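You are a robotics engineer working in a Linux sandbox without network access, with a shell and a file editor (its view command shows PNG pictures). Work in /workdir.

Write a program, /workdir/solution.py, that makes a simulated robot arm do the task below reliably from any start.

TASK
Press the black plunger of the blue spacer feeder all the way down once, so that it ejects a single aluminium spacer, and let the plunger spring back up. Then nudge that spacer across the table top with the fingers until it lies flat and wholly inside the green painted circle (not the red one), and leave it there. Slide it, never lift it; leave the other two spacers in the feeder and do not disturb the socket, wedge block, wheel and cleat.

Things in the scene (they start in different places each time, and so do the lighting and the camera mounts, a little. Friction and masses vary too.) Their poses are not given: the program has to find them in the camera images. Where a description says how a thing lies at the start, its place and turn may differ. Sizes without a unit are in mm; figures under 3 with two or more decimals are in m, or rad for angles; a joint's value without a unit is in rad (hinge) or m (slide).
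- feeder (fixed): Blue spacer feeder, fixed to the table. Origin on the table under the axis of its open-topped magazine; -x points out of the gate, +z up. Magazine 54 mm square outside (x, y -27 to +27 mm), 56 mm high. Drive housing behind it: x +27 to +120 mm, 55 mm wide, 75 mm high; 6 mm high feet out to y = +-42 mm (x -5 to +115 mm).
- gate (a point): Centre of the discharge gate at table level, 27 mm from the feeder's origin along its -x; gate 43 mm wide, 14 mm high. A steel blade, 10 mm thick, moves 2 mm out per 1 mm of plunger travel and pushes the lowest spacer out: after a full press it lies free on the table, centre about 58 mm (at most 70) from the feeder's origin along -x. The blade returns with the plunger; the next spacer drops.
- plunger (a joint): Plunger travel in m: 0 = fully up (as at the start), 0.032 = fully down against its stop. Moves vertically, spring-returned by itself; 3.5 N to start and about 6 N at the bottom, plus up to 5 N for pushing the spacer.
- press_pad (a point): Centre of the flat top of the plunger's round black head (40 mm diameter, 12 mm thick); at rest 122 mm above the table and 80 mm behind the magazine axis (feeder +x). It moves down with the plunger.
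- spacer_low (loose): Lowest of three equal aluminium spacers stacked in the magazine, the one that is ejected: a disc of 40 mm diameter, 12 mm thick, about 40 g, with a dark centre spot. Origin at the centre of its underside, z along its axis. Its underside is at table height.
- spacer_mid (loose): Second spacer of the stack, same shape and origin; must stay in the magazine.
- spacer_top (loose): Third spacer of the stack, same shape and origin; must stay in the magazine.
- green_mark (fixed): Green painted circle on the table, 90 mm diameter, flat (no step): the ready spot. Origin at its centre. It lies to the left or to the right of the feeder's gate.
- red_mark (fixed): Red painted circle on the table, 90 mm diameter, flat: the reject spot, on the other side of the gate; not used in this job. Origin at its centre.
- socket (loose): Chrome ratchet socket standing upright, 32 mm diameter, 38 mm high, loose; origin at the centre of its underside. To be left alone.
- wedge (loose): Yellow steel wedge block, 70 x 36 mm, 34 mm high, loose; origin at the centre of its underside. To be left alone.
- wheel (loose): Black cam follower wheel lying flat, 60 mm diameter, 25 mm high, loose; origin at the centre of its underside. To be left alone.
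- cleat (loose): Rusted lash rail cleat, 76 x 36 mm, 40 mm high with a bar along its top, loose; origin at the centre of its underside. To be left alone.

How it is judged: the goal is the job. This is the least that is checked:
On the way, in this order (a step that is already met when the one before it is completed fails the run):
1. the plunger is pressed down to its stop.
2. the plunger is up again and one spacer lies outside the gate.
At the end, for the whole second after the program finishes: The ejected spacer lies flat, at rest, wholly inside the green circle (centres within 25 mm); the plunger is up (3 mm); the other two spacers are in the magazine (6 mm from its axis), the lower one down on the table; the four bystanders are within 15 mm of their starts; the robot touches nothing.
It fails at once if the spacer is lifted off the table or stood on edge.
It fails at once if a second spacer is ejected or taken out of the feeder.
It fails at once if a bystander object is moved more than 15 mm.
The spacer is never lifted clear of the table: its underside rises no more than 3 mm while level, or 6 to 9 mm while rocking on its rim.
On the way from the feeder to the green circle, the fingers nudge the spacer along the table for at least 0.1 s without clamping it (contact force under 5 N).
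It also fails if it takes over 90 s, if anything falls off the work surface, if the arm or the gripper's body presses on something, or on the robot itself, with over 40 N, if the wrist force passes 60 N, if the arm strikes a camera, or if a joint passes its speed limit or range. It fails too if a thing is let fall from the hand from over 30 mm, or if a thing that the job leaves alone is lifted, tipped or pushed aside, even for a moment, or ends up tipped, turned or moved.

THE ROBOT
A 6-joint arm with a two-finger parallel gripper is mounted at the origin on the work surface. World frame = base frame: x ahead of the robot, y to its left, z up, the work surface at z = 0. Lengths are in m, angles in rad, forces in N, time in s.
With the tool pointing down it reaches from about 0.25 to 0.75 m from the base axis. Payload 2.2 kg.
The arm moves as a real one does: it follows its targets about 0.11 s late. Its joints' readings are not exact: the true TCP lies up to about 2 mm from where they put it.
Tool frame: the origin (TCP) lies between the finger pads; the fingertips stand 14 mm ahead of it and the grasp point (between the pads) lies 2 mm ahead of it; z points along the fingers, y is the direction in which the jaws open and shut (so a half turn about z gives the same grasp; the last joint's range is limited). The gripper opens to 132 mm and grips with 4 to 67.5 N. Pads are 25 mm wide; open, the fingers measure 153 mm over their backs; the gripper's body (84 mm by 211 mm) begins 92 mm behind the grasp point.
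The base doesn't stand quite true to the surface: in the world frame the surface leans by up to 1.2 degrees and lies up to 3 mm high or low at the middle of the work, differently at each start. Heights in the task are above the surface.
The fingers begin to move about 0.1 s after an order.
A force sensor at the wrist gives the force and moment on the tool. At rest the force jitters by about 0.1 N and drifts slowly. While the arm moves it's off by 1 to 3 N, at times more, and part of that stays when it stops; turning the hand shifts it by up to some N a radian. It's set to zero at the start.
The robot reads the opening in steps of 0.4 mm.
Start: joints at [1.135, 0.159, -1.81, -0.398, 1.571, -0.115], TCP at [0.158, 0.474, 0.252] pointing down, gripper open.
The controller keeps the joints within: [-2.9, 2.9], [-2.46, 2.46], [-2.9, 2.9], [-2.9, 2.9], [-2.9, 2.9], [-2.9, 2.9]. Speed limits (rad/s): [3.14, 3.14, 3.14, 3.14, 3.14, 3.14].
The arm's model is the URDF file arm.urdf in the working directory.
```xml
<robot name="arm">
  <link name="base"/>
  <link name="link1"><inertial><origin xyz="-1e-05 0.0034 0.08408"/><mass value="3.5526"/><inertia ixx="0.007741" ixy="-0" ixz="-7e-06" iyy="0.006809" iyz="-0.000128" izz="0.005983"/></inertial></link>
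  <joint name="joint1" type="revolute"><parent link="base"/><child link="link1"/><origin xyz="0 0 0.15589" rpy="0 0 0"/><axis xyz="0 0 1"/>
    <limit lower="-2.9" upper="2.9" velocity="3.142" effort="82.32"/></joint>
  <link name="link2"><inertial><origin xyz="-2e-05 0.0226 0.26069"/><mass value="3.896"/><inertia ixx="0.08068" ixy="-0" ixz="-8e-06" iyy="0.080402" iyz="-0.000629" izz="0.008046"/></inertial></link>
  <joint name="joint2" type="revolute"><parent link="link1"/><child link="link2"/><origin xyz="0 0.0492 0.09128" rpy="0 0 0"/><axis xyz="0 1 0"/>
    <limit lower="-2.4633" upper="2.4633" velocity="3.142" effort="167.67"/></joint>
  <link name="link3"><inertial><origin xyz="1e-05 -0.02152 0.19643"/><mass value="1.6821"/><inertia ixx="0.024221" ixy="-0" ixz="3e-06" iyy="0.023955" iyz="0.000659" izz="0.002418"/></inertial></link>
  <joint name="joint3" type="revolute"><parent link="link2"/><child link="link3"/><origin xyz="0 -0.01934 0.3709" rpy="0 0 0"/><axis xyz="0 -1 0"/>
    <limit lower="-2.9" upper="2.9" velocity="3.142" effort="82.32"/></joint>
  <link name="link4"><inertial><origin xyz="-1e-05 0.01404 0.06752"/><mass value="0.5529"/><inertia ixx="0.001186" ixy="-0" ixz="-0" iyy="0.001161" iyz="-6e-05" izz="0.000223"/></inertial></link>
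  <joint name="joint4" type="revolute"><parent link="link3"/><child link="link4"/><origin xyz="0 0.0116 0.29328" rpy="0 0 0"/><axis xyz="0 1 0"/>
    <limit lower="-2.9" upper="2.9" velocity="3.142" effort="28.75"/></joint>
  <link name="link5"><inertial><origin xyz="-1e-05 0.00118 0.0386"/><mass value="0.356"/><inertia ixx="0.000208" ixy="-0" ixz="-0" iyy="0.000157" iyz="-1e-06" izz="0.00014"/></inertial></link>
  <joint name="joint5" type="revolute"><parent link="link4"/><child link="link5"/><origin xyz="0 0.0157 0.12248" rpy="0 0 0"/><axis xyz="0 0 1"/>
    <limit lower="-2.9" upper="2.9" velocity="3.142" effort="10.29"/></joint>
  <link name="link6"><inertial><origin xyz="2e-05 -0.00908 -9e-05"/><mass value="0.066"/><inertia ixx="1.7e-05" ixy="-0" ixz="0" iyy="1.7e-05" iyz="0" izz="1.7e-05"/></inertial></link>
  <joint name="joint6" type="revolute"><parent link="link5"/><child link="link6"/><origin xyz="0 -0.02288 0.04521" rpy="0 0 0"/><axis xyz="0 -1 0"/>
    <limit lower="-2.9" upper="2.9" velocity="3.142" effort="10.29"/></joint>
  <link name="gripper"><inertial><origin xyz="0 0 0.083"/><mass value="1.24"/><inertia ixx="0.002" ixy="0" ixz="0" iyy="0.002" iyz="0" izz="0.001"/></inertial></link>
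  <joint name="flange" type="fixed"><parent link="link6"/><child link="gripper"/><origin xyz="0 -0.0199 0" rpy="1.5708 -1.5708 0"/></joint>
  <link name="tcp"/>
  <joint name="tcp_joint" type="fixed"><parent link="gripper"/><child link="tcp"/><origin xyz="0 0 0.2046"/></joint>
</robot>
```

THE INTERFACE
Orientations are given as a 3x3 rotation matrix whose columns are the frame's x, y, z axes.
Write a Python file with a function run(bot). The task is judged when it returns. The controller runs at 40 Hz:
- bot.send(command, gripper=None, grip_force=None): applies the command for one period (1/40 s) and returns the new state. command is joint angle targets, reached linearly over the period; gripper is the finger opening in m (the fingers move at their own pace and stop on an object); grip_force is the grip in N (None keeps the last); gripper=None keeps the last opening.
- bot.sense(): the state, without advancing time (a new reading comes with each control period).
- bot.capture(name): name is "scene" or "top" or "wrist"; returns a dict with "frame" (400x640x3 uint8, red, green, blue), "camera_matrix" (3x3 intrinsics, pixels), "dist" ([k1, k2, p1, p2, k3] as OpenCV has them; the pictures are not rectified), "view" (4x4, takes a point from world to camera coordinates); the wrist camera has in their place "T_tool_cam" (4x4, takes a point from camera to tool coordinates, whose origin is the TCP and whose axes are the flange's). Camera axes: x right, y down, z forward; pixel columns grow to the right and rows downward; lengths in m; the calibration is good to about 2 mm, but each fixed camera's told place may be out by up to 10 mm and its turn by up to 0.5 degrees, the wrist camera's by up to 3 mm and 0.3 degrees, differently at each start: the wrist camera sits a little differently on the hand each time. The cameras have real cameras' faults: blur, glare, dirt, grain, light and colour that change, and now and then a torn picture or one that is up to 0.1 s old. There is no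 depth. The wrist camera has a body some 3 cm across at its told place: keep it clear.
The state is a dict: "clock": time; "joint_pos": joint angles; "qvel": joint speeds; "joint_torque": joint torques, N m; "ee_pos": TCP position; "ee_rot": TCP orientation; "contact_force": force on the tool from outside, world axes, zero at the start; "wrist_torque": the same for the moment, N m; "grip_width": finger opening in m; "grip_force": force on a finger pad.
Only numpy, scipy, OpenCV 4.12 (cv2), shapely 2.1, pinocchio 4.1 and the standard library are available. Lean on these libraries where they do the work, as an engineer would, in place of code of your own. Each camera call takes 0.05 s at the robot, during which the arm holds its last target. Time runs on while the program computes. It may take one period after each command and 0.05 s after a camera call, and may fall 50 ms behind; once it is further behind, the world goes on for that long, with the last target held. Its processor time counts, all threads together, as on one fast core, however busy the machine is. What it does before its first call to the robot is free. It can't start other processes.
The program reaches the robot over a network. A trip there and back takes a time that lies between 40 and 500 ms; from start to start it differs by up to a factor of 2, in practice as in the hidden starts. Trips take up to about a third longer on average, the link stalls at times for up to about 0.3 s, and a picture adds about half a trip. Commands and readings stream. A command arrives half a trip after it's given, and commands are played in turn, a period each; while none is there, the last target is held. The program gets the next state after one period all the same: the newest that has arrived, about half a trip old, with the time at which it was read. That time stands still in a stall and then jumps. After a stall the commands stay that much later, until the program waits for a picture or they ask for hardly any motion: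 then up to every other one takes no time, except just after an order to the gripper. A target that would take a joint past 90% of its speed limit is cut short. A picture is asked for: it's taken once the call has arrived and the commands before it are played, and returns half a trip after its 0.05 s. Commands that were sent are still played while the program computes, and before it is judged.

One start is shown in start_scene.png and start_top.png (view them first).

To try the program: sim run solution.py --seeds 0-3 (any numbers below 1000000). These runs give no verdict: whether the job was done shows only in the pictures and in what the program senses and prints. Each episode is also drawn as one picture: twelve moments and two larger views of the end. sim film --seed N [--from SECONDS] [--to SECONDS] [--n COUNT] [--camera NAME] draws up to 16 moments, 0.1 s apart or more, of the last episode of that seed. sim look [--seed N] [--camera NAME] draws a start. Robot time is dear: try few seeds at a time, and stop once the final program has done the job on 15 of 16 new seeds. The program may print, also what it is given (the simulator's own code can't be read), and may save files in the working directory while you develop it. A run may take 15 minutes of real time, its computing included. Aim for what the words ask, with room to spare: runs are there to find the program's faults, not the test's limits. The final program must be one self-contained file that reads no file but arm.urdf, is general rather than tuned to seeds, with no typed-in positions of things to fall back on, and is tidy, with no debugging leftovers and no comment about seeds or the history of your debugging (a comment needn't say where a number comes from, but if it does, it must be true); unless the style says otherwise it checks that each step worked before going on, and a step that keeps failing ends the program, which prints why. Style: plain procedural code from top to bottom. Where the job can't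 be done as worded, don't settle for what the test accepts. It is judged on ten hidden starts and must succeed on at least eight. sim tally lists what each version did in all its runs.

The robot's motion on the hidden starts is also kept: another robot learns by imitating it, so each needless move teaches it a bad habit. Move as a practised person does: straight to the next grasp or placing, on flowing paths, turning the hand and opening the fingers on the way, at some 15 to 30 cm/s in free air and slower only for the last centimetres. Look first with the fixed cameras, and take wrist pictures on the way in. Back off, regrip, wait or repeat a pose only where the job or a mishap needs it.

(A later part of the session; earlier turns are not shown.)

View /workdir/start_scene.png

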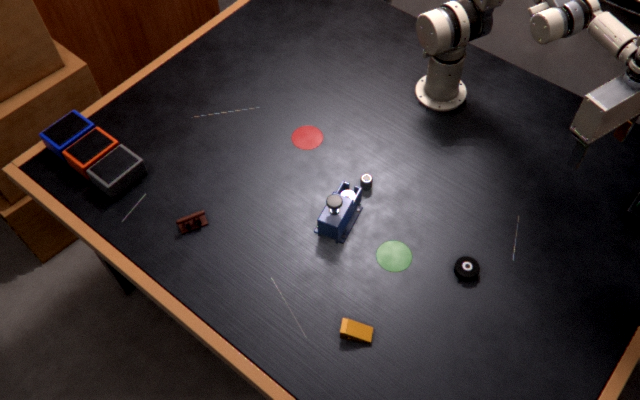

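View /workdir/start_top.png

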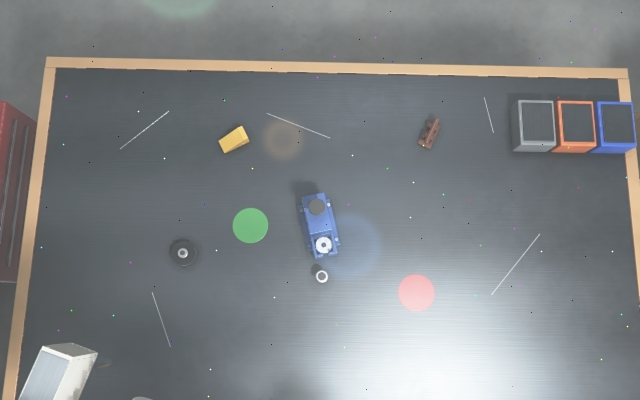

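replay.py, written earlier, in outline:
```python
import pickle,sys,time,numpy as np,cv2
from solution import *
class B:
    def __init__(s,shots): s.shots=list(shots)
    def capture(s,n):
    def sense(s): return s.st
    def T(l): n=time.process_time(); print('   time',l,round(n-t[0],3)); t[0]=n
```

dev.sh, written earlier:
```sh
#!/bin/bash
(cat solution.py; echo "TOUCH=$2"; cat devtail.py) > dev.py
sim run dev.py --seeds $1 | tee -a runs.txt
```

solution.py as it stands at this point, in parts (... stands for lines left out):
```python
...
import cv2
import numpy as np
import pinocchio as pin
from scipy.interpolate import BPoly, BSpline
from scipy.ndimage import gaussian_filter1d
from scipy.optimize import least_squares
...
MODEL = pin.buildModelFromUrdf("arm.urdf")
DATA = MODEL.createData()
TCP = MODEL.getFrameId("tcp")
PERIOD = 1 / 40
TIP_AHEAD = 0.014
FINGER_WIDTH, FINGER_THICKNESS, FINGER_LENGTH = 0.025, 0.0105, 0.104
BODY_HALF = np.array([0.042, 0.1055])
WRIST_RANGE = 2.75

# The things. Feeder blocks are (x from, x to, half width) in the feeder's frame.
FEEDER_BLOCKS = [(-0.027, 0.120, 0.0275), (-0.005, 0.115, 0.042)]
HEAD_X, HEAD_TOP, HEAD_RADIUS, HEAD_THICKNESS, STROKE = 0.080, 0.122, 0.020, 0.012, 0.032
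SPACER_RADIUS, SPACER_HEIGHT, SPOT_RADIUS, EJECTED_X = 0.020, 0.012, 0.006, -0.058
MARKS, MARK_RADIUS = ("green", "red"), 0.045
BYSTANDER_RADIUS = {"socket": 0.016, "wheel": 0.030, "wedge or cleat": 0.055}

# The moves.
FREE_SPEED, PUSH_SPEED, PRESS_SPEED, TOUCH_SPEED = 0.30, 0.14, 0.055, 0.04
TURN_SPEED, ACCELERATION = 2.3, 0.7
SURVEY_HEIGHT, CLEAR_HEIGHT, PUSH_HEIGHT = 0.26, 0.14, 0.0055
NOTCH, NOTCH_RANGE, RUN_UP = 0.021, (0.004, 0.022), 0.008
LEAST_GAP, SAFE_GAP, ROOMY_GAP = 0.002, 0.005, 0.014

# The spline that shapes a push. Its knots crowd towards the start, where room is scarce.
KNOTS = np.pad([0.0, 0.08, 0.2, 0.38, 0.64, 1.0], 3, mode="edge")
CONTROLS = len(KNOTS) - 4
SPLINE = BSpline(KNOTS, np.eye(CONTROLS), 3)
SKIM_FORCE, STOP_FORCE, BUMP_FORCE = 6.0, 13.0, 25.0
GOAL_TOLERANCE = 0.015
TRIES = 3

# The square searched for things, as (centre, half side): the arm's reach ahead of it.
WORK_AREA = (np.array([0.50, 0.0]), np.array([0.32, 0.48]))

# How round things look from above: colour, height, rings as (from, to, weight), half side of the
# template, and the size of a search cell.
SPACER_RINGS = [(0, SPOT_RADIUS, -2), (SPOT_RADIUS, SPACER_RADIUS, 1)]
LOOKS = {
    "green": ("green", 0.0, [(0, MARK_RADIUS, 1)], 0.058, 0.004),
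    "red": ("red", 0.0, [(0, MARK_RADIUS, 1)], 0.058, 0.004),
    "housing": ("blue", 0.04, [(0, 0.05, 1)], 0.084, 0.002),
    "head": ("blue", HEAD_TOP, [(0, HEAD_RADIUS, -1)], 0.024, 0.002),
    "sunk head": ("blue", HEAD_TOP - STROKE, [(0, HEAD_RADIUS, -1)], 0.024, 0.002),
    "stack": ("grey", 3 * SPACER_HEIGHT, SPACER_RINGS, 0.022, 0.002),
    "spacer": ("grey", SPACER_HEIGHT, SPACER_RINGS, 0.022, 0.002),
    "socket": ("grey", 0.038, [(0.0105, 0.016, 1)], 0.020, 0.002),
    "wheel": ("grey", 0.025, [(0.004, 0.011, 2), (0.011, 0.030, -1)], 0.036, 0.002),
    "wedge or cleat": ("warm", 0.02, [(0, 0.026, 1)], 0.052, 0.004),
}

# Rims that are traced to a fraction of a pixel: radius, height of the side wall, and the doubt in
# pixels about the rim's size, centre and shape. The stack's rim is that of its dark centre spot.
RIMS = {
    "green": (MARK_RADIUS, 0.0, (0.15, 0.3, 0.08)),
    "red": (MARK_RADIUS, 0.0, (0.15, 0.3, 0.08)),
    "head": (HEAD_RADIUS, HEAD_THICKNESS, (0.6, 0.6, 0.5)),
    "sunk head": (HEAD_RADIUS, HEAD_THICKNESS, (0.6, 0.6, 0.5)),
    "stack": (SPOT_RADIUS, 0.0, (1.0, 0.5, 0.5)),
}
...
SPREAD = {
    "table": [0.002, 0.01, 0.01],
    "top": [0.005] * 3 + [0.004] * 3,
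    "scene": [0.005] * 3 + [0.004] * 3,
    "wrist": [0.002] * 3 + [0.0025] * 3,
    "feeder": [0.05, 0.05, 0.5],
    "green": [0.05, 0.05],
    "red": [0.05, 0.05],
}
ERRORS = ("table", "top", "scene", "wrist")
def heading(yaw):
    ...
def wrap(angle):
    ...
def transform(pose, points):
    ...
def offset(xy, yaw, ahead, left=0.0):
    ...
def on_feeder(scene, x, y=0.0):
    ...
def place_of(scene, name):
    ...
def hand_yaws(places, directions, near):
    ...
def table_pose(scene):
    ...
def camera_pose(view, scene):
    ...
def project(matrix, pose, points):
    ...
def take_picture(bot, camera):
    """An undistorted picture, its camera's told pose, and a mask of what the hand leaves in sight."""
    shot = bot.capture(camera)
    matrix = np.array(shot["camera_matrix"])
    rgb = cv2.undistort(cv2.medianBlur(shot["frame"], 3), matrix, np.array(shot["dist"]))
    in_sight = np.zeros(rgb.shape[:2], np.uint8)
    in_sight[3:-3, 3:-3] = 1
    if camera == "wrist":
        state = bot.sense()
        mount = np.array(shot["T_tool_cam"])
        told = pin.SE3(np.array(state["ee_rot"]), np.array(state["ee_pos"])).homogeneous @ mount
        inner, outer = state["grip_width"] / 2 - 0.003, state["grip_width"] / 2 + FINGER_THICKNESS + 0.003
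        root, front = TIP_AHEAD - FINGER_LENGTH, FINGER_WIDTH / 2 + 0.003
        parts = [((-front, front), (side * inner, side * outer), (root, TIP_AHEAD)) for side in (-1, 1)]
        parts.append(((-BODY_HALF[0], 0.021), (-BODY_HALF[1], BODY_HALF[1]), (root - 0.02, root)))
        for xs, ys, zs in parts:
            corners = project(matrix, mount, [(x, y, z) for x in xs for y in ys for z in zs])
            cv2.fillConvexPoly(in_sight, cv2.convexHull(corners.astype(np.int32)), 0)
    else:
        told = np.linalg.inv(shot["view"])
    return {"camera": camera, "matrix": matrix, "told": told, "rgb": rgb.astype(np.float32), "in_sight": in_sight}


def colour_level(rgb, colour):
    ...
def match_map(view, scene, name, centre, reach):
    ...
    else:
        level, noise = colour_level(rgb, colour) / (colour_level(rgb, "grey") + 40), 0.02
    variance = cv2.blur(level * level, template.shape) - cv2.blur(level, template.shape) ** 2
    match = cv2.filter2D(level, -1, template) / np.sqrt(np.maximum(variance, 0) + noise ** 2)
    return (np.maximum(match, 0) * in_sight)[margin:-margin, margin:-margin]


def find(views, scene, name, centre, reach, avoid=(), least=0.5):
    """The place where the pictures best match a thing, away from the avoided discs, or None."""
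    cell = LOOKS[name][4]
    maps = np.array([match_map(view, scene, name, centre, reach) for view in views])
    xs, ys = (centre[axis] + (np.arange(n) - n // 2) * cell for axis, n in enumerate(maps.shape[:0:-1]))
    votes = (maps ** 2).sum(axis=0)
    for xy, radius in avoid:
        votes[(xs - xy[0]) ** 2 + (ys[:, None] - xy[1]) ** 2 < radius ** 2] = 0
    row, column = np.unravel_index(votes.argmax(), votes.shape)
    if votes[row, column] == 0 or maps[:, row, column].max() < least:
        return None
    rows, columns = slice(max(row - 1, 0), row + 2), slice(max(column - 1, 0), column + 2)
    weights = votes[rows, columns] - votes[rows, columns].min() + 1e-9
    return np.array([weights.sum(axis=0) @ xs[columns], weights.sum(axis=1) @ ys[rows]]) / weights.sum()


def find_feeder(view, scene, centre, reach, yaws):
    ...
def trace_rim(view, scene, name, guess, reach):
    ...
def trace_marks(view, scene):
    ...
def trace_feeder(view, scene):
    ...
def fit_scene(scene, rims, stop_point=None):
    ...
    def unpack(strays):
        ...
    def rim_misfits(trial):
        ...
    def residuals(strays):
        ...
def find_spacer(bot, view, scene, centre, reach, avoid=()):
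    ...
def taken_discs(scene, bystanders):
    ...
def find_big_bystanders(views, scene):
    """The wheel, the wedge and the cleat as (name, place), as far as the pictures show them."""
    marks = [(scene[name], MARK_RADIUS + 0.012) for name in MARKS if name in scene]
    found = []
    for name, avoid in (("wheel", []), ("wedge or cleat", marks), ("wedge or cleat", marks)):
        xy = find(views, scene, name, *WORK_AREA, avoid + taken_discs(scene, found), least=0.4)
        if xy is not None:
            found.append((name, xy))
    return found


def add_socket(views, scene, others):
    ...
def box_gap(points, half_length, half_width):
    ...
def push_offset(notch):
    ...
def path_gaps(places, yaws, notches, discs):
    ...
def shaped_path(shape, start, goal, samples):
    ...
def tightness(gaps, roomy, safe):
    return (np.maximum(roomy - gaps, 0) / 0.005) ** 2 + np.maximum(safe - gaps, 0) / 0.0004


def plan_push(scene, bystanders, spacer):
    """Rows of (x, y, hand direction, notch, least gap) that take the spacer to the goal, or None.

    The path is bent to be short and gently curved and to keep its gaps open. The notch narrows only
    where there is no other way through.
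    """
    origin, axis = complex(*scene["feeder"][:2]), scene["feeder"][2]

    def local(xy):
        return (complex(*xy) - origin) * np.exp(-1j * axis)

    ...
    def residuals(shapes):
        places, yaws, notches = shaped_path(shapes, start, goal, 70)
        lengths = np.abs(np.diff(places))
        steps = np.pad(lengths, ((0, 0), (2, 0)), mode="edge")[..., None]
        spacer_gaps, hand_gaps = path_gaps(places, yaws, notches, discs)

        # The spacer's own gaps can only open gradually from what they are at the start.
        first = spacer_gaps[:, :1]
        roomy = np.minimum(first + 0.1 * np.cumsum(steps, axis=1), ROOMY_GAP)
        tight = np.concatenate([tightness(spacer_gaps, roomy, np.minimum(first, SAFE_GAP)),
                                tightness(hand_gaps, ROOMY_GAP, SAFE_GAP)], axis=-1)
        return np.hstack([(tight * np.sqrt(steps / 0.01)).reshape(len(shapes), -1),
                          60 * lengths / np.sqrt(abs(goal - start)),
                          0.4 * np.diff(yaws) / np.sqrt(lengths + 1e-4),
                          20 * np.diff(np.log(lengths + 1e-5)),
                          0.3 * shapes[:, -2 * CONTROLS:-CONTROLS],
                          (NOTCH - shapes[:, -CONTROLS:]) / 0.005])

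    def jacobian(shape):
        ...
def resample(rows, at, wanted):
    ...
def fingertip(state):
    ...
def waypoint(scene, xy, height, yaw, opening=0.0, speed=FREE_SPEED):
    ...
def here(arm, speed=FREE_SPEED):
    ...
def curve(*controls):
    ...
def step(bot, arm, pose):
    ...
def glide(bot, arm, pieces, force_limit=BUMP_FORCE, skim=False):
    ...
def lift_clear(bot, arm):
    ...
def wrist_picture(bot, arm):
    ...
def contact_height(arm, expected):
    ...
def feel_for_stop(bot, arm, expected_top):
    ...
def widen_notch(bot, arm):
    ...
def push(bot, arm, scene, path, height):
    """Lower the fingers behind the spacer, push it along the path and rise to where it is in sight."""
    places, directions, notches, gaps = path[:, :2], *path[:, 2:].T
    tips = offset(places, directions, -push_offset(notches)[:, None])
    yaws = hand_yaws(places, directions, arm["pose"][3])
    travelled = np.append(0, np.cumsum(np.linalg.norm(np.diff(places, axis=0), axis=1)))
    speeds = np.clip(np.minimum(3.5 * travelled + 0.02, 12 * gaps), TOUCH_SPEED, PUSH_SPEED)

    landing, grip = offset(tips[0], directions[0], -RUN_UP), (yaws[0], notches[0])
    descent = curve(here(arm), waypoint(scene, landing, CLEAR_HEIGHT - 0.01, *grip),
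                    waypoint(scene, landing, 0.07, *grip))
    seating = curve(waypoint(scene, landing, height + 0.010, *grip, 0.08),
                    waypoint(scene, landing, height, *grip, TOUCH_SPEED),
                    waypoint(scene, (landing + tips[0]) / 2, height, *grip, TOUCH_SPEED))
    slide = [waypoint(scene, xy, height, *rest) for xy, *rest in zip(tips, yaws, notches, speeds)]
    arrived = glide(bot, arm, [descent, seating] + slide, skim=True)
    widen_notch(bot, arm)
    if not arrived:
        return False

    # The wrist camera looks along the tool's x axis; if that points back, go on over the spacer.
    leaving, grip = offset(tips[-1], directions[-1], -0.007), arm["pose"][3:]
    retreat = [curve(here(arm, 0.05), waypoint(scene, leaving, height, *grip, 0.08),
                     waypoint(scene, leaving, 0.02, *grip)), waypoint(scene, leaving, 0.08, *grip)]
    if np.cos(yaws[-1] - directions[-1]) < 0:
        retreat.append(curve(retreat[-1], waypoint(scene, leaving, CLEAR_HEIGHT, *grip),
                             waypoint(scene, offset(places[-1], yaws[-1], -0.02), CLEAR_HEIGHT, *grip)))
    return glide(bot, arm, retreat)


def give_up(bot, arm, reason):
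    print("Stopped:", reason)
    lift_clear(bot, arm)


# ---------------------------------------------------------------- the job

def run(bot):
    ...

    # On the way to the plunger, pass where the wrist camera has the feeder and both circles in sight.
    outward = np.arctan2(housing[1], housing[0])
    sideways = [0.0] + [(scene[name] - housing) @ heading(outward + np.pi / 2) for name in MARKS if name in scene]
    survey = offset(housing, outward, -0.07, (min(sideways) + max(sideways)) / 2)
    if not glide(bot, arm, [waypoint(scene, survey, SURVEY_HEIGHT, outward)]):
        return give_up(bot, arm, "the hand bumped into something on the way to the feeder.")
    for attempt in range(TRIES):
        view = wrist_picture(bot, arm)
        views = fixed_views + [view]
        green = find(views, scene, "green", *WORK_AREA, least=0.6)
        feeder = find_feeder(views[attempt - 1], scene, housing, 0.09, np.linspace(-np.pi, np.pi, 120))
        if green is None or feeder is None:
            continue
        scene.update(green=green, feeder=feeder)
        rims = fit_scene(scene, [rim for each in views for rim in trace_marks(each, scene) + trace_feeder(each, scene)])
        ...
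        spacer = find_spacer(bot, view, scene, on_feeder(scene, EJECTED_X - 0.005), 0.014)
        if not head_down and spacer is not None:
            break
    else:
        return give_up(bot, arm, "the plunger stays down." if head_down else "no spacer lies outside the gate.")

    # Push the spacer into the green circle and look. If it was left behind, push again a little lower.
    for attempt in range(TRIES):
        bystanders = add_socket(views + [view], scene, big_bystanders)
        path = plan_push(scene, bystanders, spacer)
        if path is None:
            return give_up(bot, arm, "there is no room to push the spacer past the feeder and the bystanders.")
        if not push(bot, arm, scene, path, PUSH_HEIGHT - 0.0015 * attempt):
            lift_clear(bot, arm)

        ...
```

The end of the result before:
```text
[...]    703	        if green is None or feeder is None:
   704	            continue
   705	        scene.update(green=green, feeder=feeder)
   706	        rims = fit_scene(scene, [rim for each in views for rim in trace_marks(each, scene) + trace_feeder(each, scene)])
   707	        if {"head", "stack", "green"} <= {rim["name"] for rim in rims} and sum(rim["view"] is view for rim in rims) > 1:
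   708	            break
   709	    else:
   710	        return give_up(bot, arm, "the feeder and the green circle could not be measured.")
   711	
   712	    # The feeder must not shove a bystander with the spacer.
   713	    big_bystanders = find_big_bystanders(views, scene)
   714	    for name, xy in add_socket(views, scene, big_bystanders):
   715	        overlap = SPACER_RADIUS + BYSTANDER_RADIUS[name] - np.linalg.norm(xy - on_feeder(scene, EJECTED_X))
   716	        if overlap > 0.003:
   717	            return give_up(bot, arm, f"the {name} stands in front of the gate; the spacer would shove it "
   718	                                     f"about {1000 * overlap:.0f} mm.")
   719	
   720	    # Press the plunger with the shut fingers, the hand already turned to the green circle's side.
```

```bash
cd /workdir; python3 - <<'E'
s=open('solution.py').read()
def rep(a,b):
    global s
    assert s.count(a)==1,a
    s=s.replace(a,b)
rep('''def find(views, scene, name, centre, reach, avoid=(), least=0.5):
    """The place where the pictures best match a thing, away from the avoided discs, or None."""''','''def find(views, scene, name, centre, reach, avoid=(), least=0.5, witnesses=1):
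    """The place where the pictures best match a thing, away from the avoided discs.

    None unless so many witnesses among the pictures have at least the least match there.
    """''')
rep("maps[:, row, column].max() < least:","(maps[:, row, column] >= least).sum() < witnesses:")
rep("taken_discs(scene, found), least=0.4)","taken_discs(scene, found), least=0.35, witnesses=2)")
rep('as far as the pictures show them."""','as far as two pictures agree on them."""')
rep('''SKIM_FORCE, STOP_FORCE, BUMP_FORCE = 6.0, 13.0, 25.0
GOAL_TOLERANCE = 0.015
TRIES = 3
''','')
rep('''# The moves.
''','''# The moves. The notch is the finger opening while pushing, and a gap is the room left to an obstacle.
''')
rep('''0.002, 0.005, 0.014
''','''0.002, 0.005, 0.014
SKIM_FORCE, STOP_FORCE, BUMP_FORCE = 6.0, 13.0, 25.0
GOAL_TOLERANCE = 0.015
TRIES = 3
''')
rep("# The square searched for things, as (centre, half side): the arm's reach ahead of it.","# The part of the table that is searched for things, as (centre, half sides).")
rep('''SPACER_RINGS = [(0, SPOT_RADIUS, -2), (SPOT_RADIUS, SPACER_RADIUS, 1)]
''','''SPACER_RINGS = [(0, SPOT_RADIUS, -2), (SPOT_RADIUS, SPACER_RADIUS, 1)]
''')
rep('''        inner, outer = state["grip_width"]''','''
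        # The fingers and the palm, as boxes in the tool frame, hide a part of the picture.
        inner, outer = state["grip_width"]''')
rep('''open. The notch narrows only
    where there is no other way through.''','''open. The notch starts
    narrow only if the fingers would not fit otherwise.''')
rep('''        return np.hstack([(tight *''','''
        # Costs: tight gaps, length, turning, uneven sampling, slip, and an unusual notch.
        return np.hstack([(tight *''')
rep('''    for attempt in range(TRIES):
        view = wrist_picture(bot, arm)
        views =''','''
    # Measure everything together. The feeder's first guess comes from each picture in turn, wrist first.
    for attempt in range(TRIES):
        view = wrist_picture(bot, arm)
        views =''')
rep("# The wrist camera looks along the tool's x axis; if that points back, go on over the spacer.","# The wrist camera sits on the tool's +x side; if that is the rear, go on over the spacer to see it.")
rep('''def give_up(bot, arm, reason):
''','''def give_up(bot, arm, reason):
    """Say why the job ends here, and leave the fingers clear of everything."""
''')
open('solution.py','w').write(s)
E
cat > t15.py <<'E'
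import pickle,glob
from replay import *
for f in sorted(glob.glob('old/r_*')+glob.glob('data/r_*')):
    d=pickle.load(open(f,'rb')); sc,by,_,_=d['plans'][0]; vs=[take_picture(B([sh]),sh[0]) for sh in d['shots']]; w=[v for v in vs if v['camera']=='wrist']; V=vs[:2]+w[:1]
    b=find_big_bystanders(V,sc); extra=find(V,sc,'wedge or cleat',*WORK_AREA,[(sc[n],.057) for n in MARKS]+taken_discs(sc,b),least=.35,witnesses=2)
    print(len(b),[round(float(sorted(match_map(v,sc,n,xy,.004).max() for v in V)[-2]),2) for n,xy in b],'phantom',extra)
E
python3 t15.py; awk 'length>120{print FILENAME": "FNR}' solution.py; sim run solution.py --seeds 1000-1003
```

```text
3 [0.59, 0.7, 0.6] phantom None
3 [0.71, 0.74, 0.67] phantom None
3 [0.65, 0.73, 0.66] phantom None
3 [0.64, 0.62, 0.62] phantom None
3 [0.5, 0.69, 0.54] phantom None
3 [0.65, 0.73, 0.66] phantom None
3 [0.72, 0.74, 0.67] phantom None
3 [0.5, 0.72, 0.44] phantom None
3 [0.47, 0.62, 0.61] phantom None
3 [0.62, 0.59, 0.67] phantom None
3 [0.43, 0.74, 0.46] phantom None
3 [0.54, 0.72, 0.53] phantom None
3 [0.68, 0.74, 0.74] phantom None
3 [0.59, 0.7, 0.6] phantom None
3 [0.65, 0.73, 0.66] phantom None
3 [0.68, 0.67, 0.69] phantom [ 0.8193 -0.4679]
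seed 1000: ran (15.18 s, 0.38 s of it while the program computed)
  peaks (forces smoothed over 0.04 s; joint_speed as a share of its limit): {'wrist_N': 17.97, 'joint_speed': 0.66}
  printed:
    Done: the spacer lies 0.4 mm from the centre of the green circle.
seed 1001: ran (15.86 s, 0.38 s of it while the program computed)
  peaks (forces smoothed over 0.04 s; joint_speed as a share of its limit): {'wrist_N': 22.14, 'joint_speed': 0.6}
  printed:
    Done: the spacer lies 0.8 mm from the centre of the green circle.
seed 1002: ran (14.01 s, 0.37 s of it while the program computed)
  peaks (forces smoothed over 0.04 s; joint_speed as a share of its limit): {'wrist_N': 15.0, 'joint_speed': 0.58}
  printed:
    Done: the spacer lies 0.5 mm from the centre of the green circle.
seed 1003: ran (13.73 s, 0.42 s of it while the program computed)
  peaks (forces smoothed over 0.04 s; joint_speed as a share of its limit): {'wrist_N': 25.92, 'joint_speed': 0.61}
  printed:
    Done: the spacer lies 0.8 mm from the centre of the green circle.
seed 1000 drawn, picture: /workdir/pics/film_22_1000.png
seed 1001 drawn, picture: /workdir/pics/film_22_1001.png
seed 1002 drawn, picture: /workdir/pics/film_22_1002.png
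seed 1003 drawn, picture: /workdir/pics/film_22_1003.png
4 run
```

View /workdir/pics/film_22_1002.png

```bash
cd /workdir; sim run solution.py --seeds 1004-1007 | grep -v drawn
```

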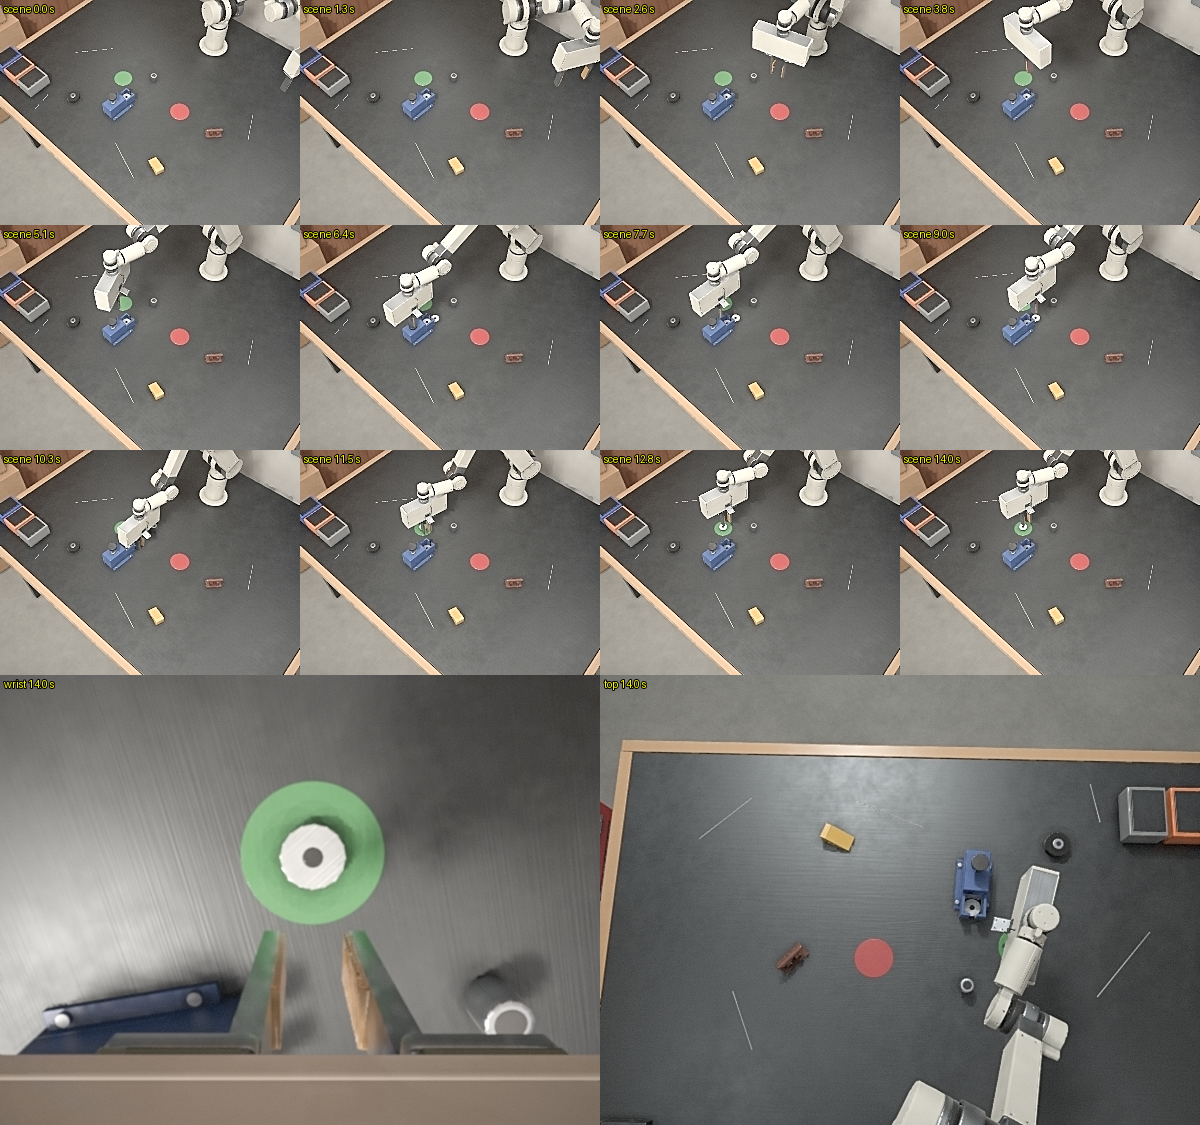

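```text
seed 1004: ran (13.48 s, 0.25 s of it while the program computed)
  peaks (forces smoothed over 0.04 s; joint_speed as a share of its limit): {'wrist_N': 24.34, 'joint_speed': 0.56}
  printed:
    Done: the spacer lies 1.5 mm from the centre of the green circle.
seed 1005: ran (14.75 s, 0.26 s of it while the program computed)
  peaks (forces smoothed over 0.04 s; joint_speed as a share of its limit): {'wrist_N': 34.99, 'joint_speed': 0.59}
  printed:
    Done: the spacer lies 1.4 mm from the centre of the green circle.
seed 1006: ran (14.95 s, 0.39 s of it while the program computed)
  peaks (forces smoothed over 0.04 s; joint_speed as a share of its limit): {'wrist_N': 23.32, 'joint_speed': 0.61}
  printed:
    Done: the spacer lies 1.5 mm from the centre of the green circle.
seed 1007: ran (14.82 s, 0.27 s of it while the program computed)
  peaks (forces smoothed over 0.04 s; joint_speed as a share of its limit): {'wrist_N': 17.09, 'joint_speed': 0.68}
  printed:
    Done: the spacer lies 0.4 mm from the centre of the green circle.
4 run
```

```bash
cd /workdir; sim run solution.py --seeds 1008-1011 | grep -v drawn; sim run solution.py --seeds 1012-1015 | grep -v drawn
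python3 -c "
import cv2,numpy as np,glob
T=[]
for s in range(1000,1016):
    im=cv2.imread(glob.glob(f'pics/film_*_{s}.png')[0]); a=im[0:225,0:300]; b=im[450:675,900:1200]; w=cv2.resize(im[675:,:600],(300,225),interpolation=cv2.INTER_AREA)
    t=np.hstack([a,b,w]); cv2.putText(t,str(s),(4,218),0,.6,(0,0,255),2); T.append(t)
cv2.imwrite('m0.png',np.vstack([np.hstack(T[i:i+2]) for i in range(0,16,2)]))"
```

View /workdir/m0.png

```text
seed 1008: ran (14.22 s, 0.34 s of it while the program computed)
  peaks (forces smoothed over 0.04 s; joint_speed as a share of its limit): {'wrist_N': 15.63, 'joint_speed': 0.59}
  printed:
    Done: the spacer lies 0.6 mm from the centre of the green circle.
seed 1009: ran (14.77 s, 0.37 s of it while the program computed)
  peaks (forces smoothed over 0.04 s; joint_speed as a share of its limit): {'wrist_N': 16.18, 'joint_speed': 0.61}
  printed:
    Done: the spacer lies 1.4 mm from the centre of the green circle.
seed 1010: ran (14.16 s, 0.38 s of it while the program computed)
  peaks (forces smoothed over 0.04 s; joint_speed as a share of its limit): {'wrist_N': 20.45, 'joint_speed': 0.62}
  printed:
    Done: the spacer lies 1.5 mm from the centre of the green circle.
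seed 1011: ran (13.97 s, 0.42 s of it while the program computed)
  peaks (forces smoothed over 0.04 s; joint_speed as a share of its limit): {'wrist_N': 27.11, 'joint_speed': 0.53}
  printed:
    Done: the spacer lies 0.8 mm from the centre of the green circle.
4 run
seed 1012: ran (13.53 s, 0.3 s of it while the program computed)
  peaks (forces smoothed over 0.04 s; joint_speed as a share of its limit): {'wrist_N': 29.09, 'joint_speed': 0.6}
  printed:
    Done: the spacer lies 0.6 mm from the centre of the green circle.
seed 1013: ran (14.01 s, 0.27 s of it while the program computed)
  peaks (forces smoothed over 0.04 s; joint_speed as a share of its limit): {'wrist_N': 30.67, 'joint_speed': 0.59}
  printed:
    Done: the spacer lies 0.8 mm from the centre of the green circle.
seed 1014: ran (14.06 s, 0.3 s of it while the program computed)
  peaks (forces smoothed over 0.04 s; joint_speed as a share of its limit): {'wrist_N': 15.62, 'joint_speed': 0.6}
  printed:
    Done: the spacer lies 0.7 mm from the centre of the green circle.
seed 1015: ran (14.57 s, 0.31 s of it while the program computed)
  peaks (forces smoothed over 0.04 s; joint_speed as a share of its limit): {'wrist_N': 18.45, 'joint_speed': 0.53}
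  printed:
    Done: the spacer lies 0.5 mm from the centre of the green circle.
4 run
```

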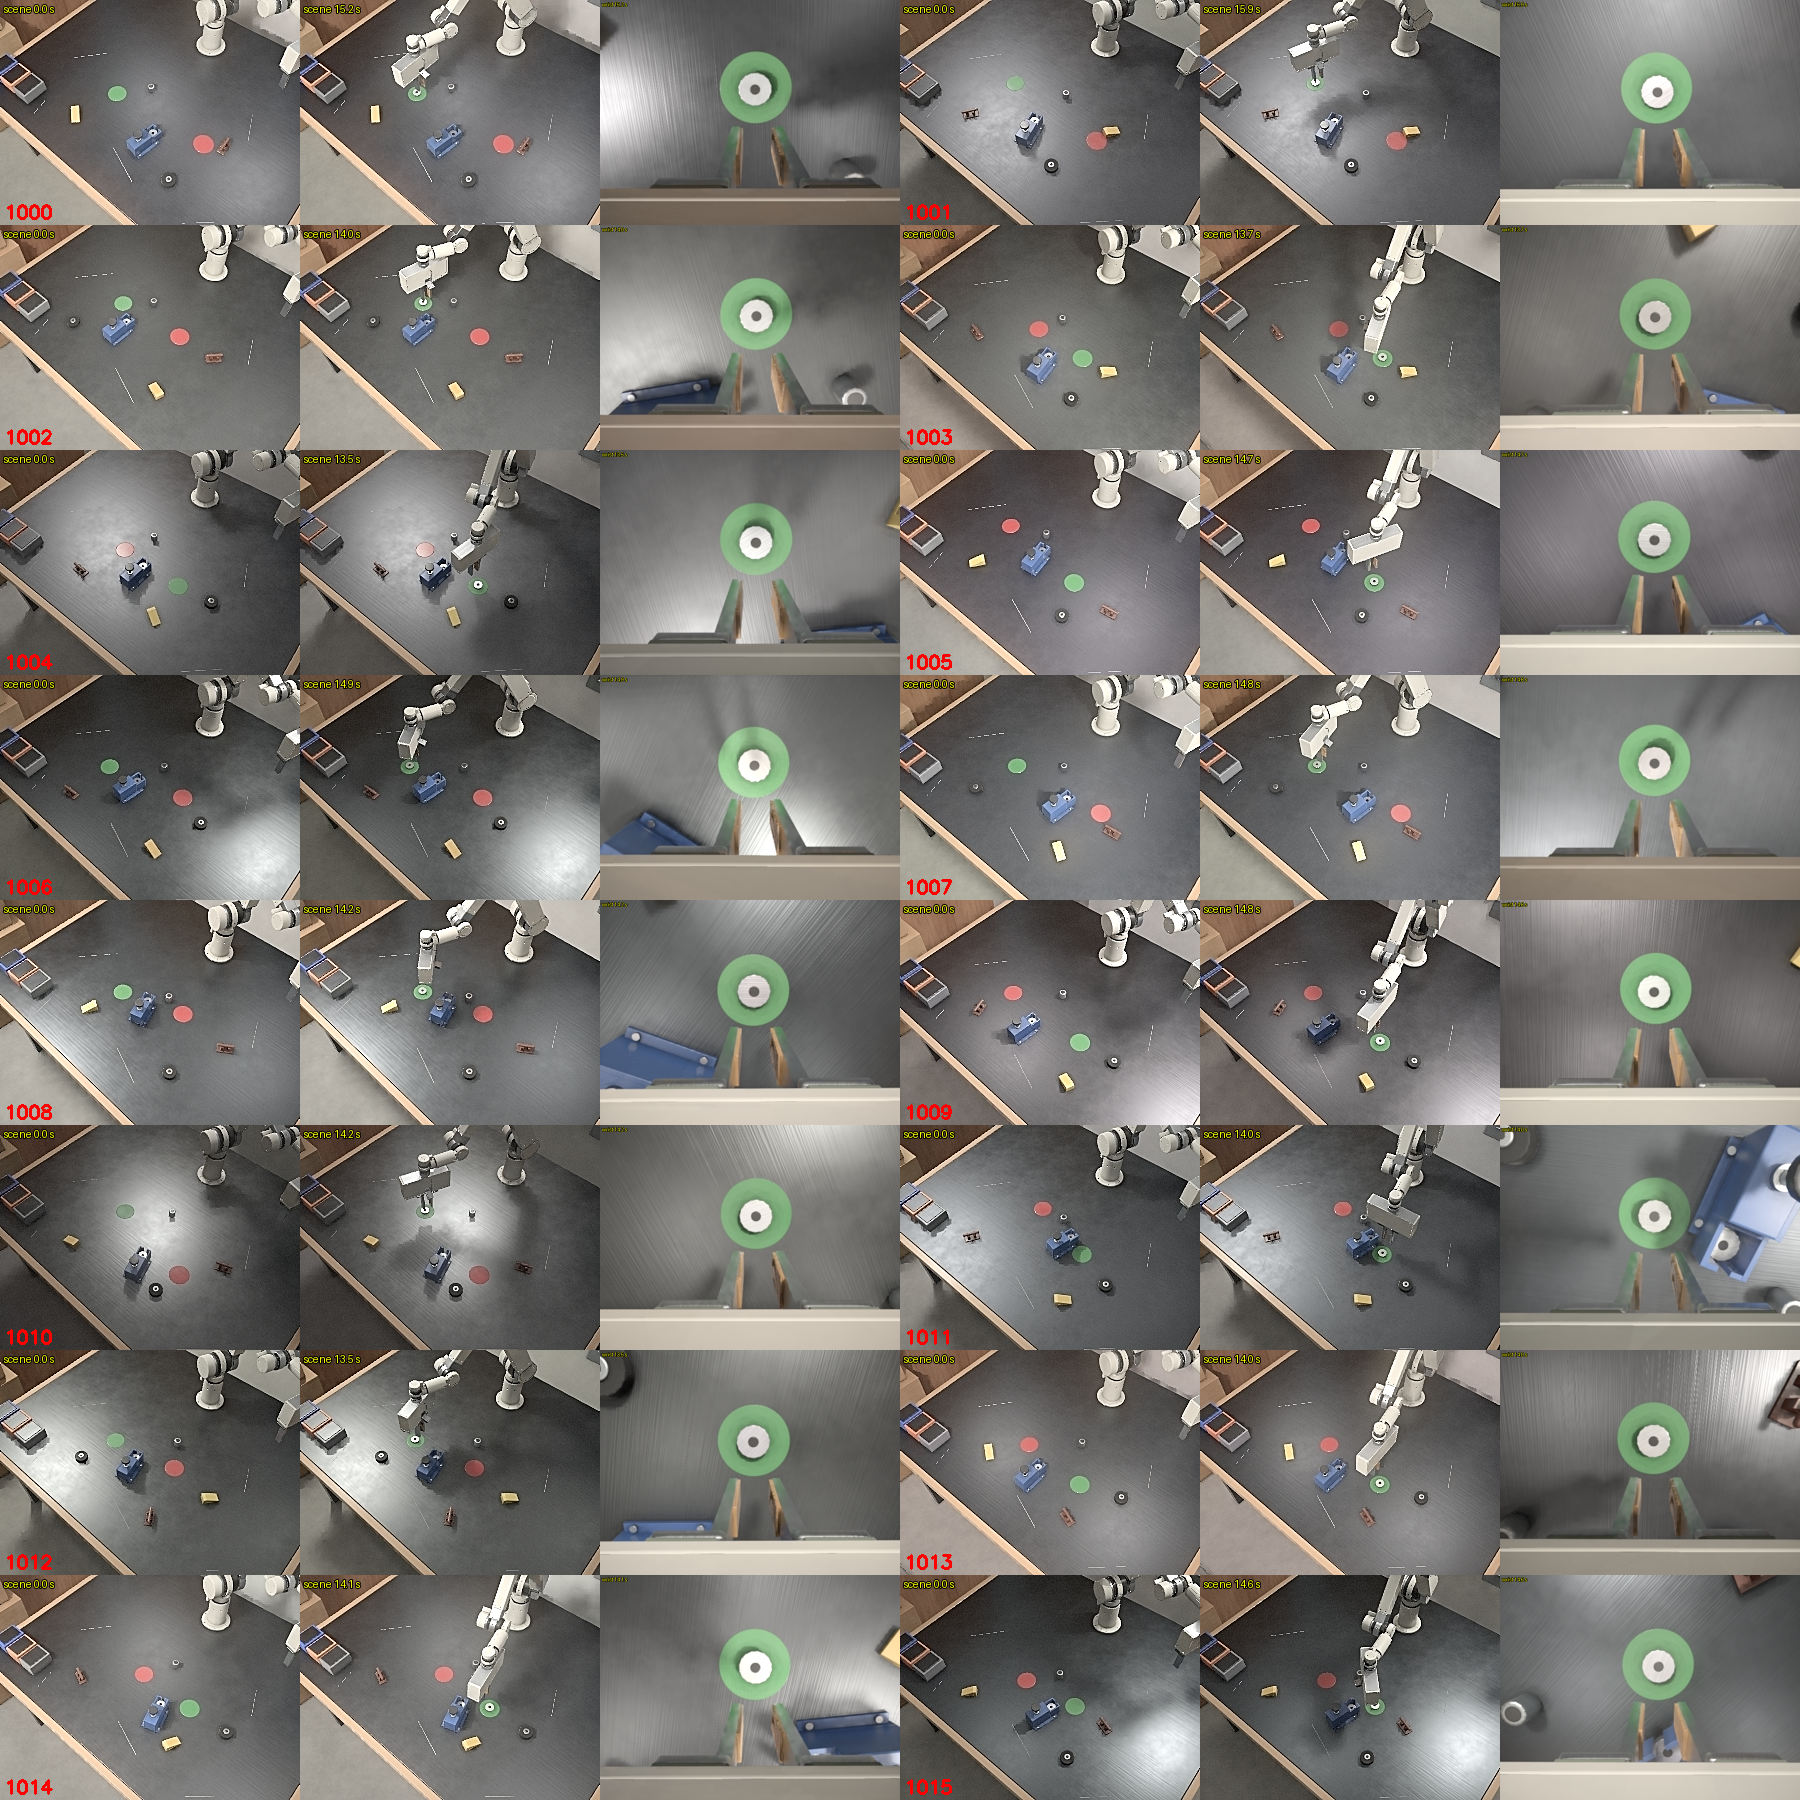

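```bash
cd /workdir; a=$(sim film --seed 1005 --from 5.5 --to 13 --n 12 --camera wrist | sed 's/picture: //'); b=$(sim film --seed 1011 --from 5.5 --to 13 --n 12 --camera wrist| sed 's/picture: //'); python3 -c "
import cv2,numpy as np,glob
A=[cv2.imread('$a'),cv2.imread('$b')]
T=[cv2.imread(glob.glob(f'pics/film_2*_{s}.png')[0])[675:,600:] for s in (1005,1011)]
w=A[0].shape[1]; T=np.hstack(T); T=cv2.resize(T,(w,T.shape[0]*w//T.shape[1]))
cv2.imwrite('m0.png',np.vstack(A+[T]))"; sim tally
```

View /workdir/m0.png

```text
version 1, probe0.py: 1 runs, on seeds 11; peak wrist force 0 N, highest fall 0 mm, largest shift of a thing to be left alone 0 mm
version 2, probe1.py: 1 runs, on seeds 3; peak wrist force 33 N, highest fall 1 mm, largest shift of a thing to be left alone 0 mm
version 3, dev.py: 2 runs, on seeds 0-1; peak wrist force 24 N, highest fall 2 mm, largest shift of a thing to be left alone 0 mm
version 4, dev.py: 4 runs, on seeds 11,18,28,79; peak wrist force 31 N, highest fall 2 mm, largest shift of a thing to be left alone 2 mm
version 5, dev.py: 4 runs, on seeds 29,31,55,65; peak wrist force 24 N, highest fall 2 mm, largest shift of a thing to be left alone 0 mm
version 6, dev.py: 4 runs, on seeds 1,29,35,65; peak wrist force 26 N, highest fall 2 mm, largest shift of a thing to be left alone 0 mm
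version 7, dev.py: 1 runs, on seeds 5; peak wrist force 26 N, highest fall 2 mm, largest shift of a thing to be left alone 0 mm
version 8, dev.py: 1 runs, on seeds 29; peak wrist force 36 N, highest fall 1 mm, largest shift of a thing to be left alone 0 mm
version 9, solution.py as it stands: 16 runs, on seeds 1000-1015; peak wrist force 35 N, highest fall 2 mm, largest shift of a thing to be left alone 0 mm
Traceback (most recent call last):
  File "<string>", line 4, in <module>
    T=[cv2.imread(glob.glob(f'pics/film_2*_{s}.png')[0])[675:,600:] for s in (1005,1011)]
                  ~~~~~~~~~~~~~~~~~~~~~~~~~~~~~~~~~~^^^
IndexError: list index out of range
```

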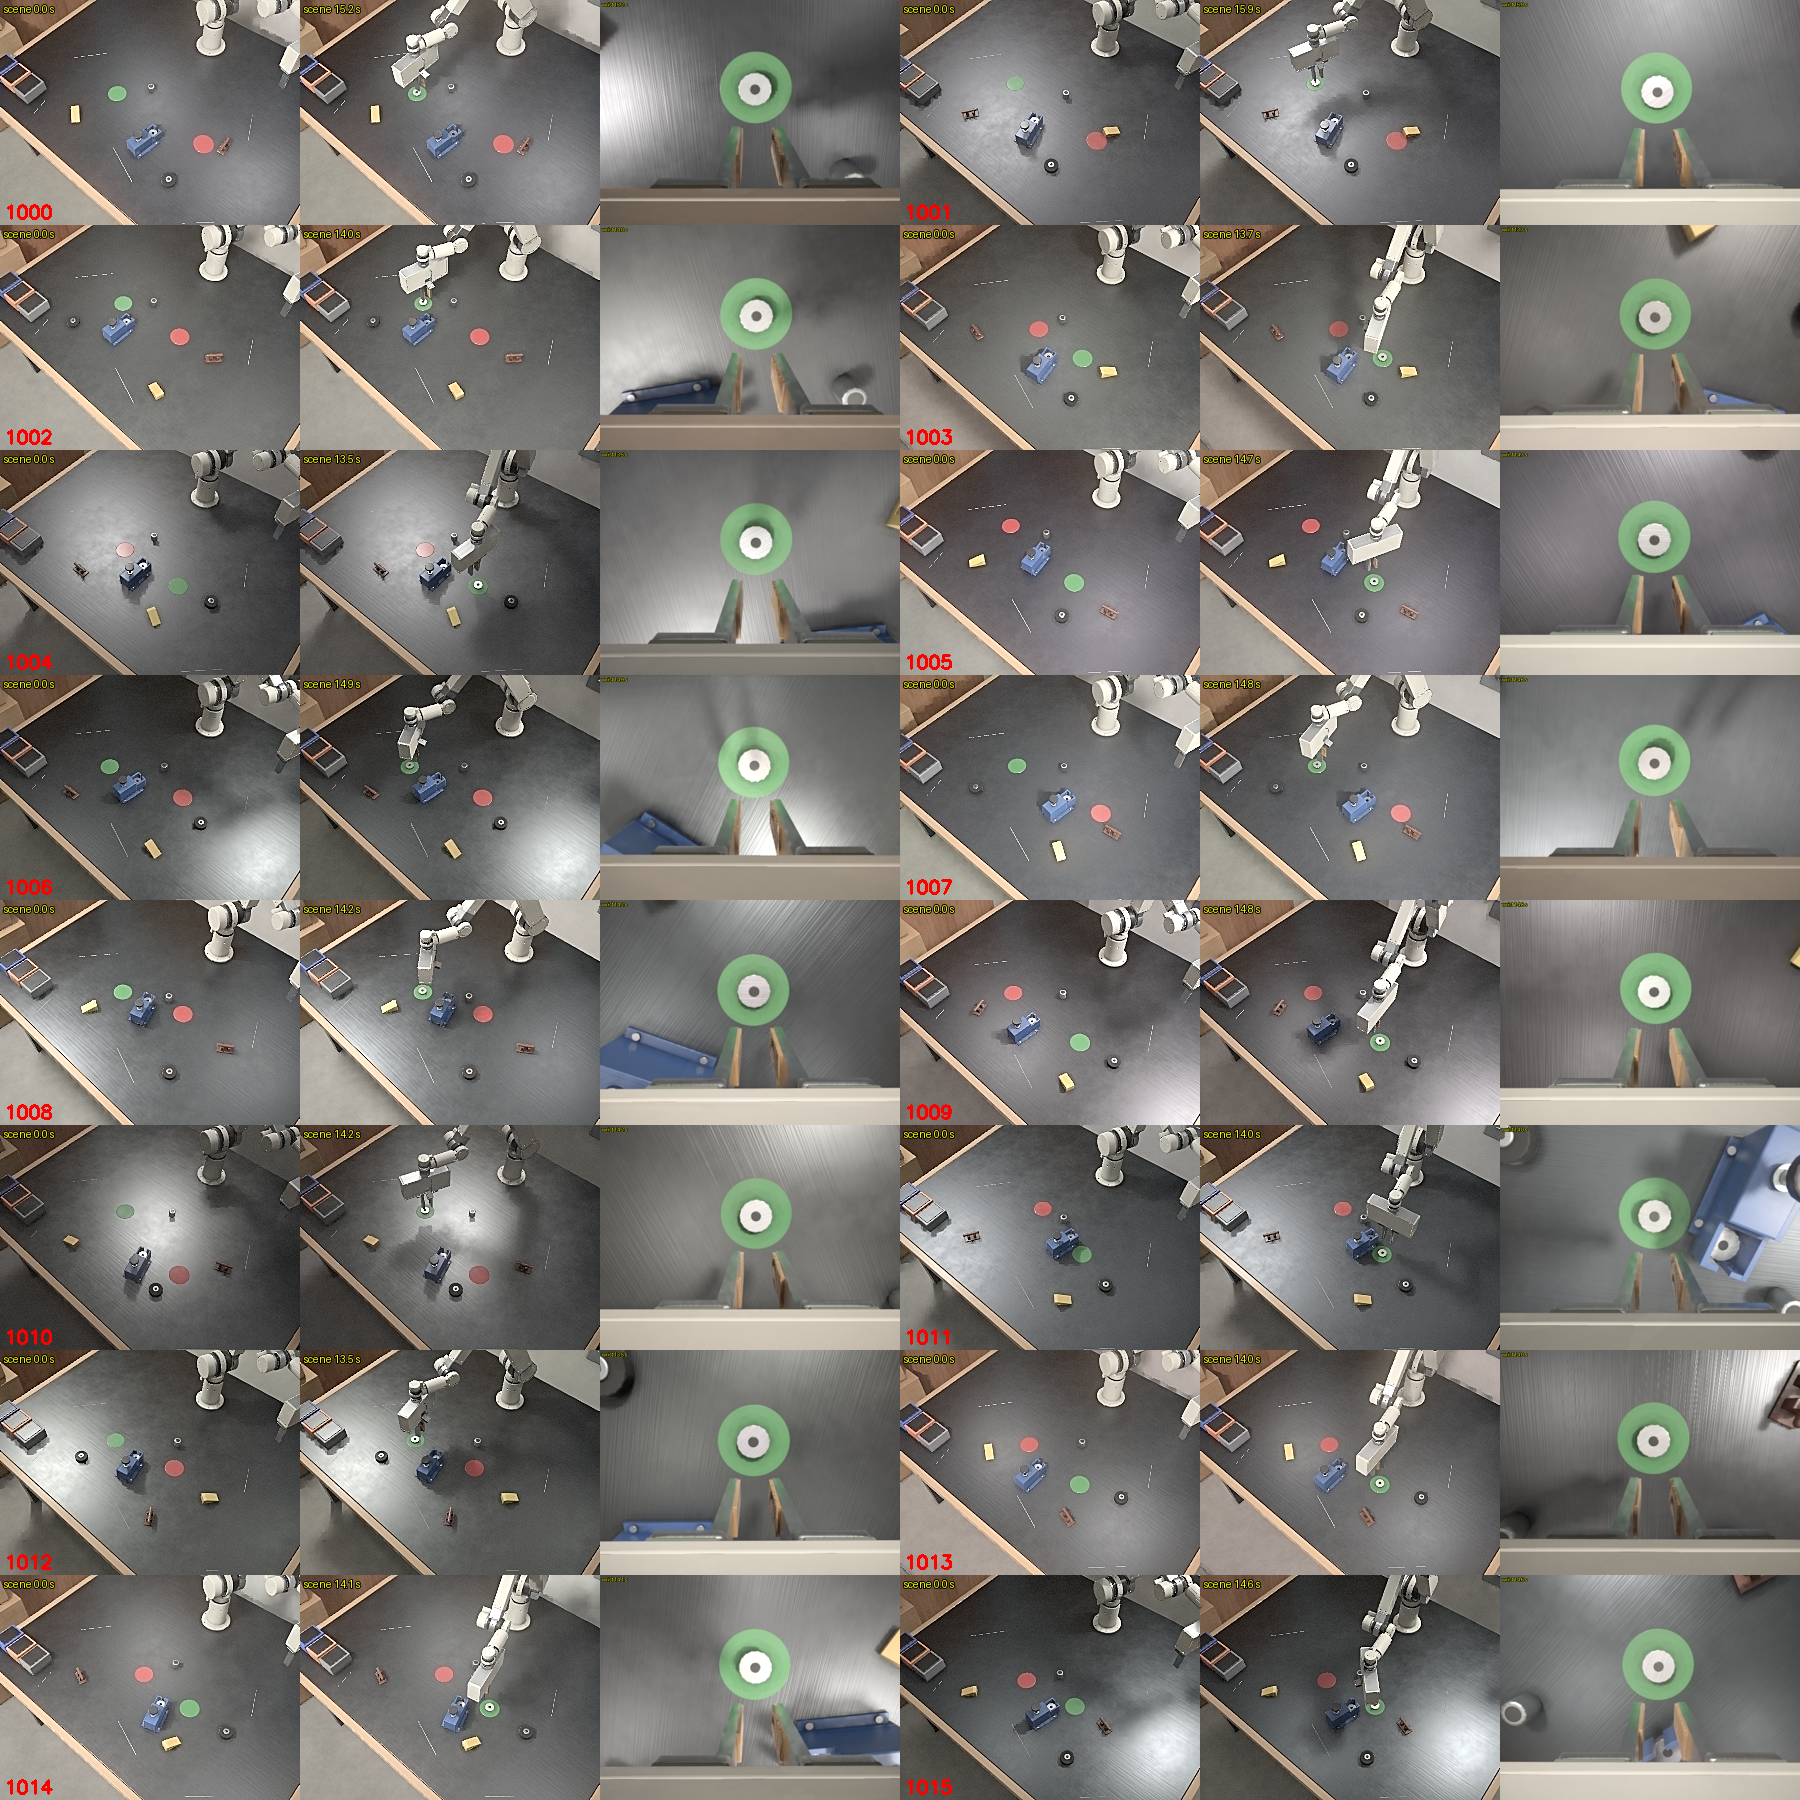

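```bash
cd /workdir; rm -rf data old looks __pycache__ t[0-9]*.py lib.py probe*.py dev.py dev.sh devtail.py replay.py viz.py plot.py after.py audit.py layouts.py layouts.pkl runs.txt m0.png m1.png m_*.png; ls; sim tally solution.py
```

```text
arm.urdf
pics
solution.py
start_scene.png
start_top.png
version 1, probe0.py: 1 runs, on seeds 11; peak wrist force 0 N, highest fall 0 mm, largest shift of a thing to be left alone 0 mm
version 2, probe1.py: 1 runs, on seeds 3; peak wrist force 33 N, highest fall 1 mm, largest shift of a thing to be left alone 0 mm
version 3, dev.py: 2 runs, on seeds 0-1; peak wrist force 24 N, highest fall 2 mm, largest shift of a thing to be left alone 0 mm
version 4, dev.py: 4 runs, on seeds 11,18,28,79; peak wrist force 31 N, highest fall 2 mm, largest shift of a thing to be left alone 2 mm
version 5, dev.py: 4 runs, on seeds 29,31,55,65; peak wrist force 24 N, highest fall 2 mm, largest shift of a thing to be left alone 0 mm
version 6, dev.py: 4 runs, on seeds 1,29,35,65; peak wrist force 26 N, highest fall 2 mm, largest shift of a thing to be left alone 0 mm
version 7, dev.py: 1 runs, on seeds 5; peak wrist force 26 N, highest fall 2 mm, largest shift of a thing to be left alone 0 mm
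version 8, dev.py: 1 runs, on seeds 29; peak wrist force 36 N, highest fall 1 mm, largest shift of a thing to be left alone 0 mm
version 9, solution.py as it stands: 16 runs, on seeds 1000-1015; peak wrist force 35 N, highest fall 2 mm, largest shift of a thing to be left alone 0 mm
```

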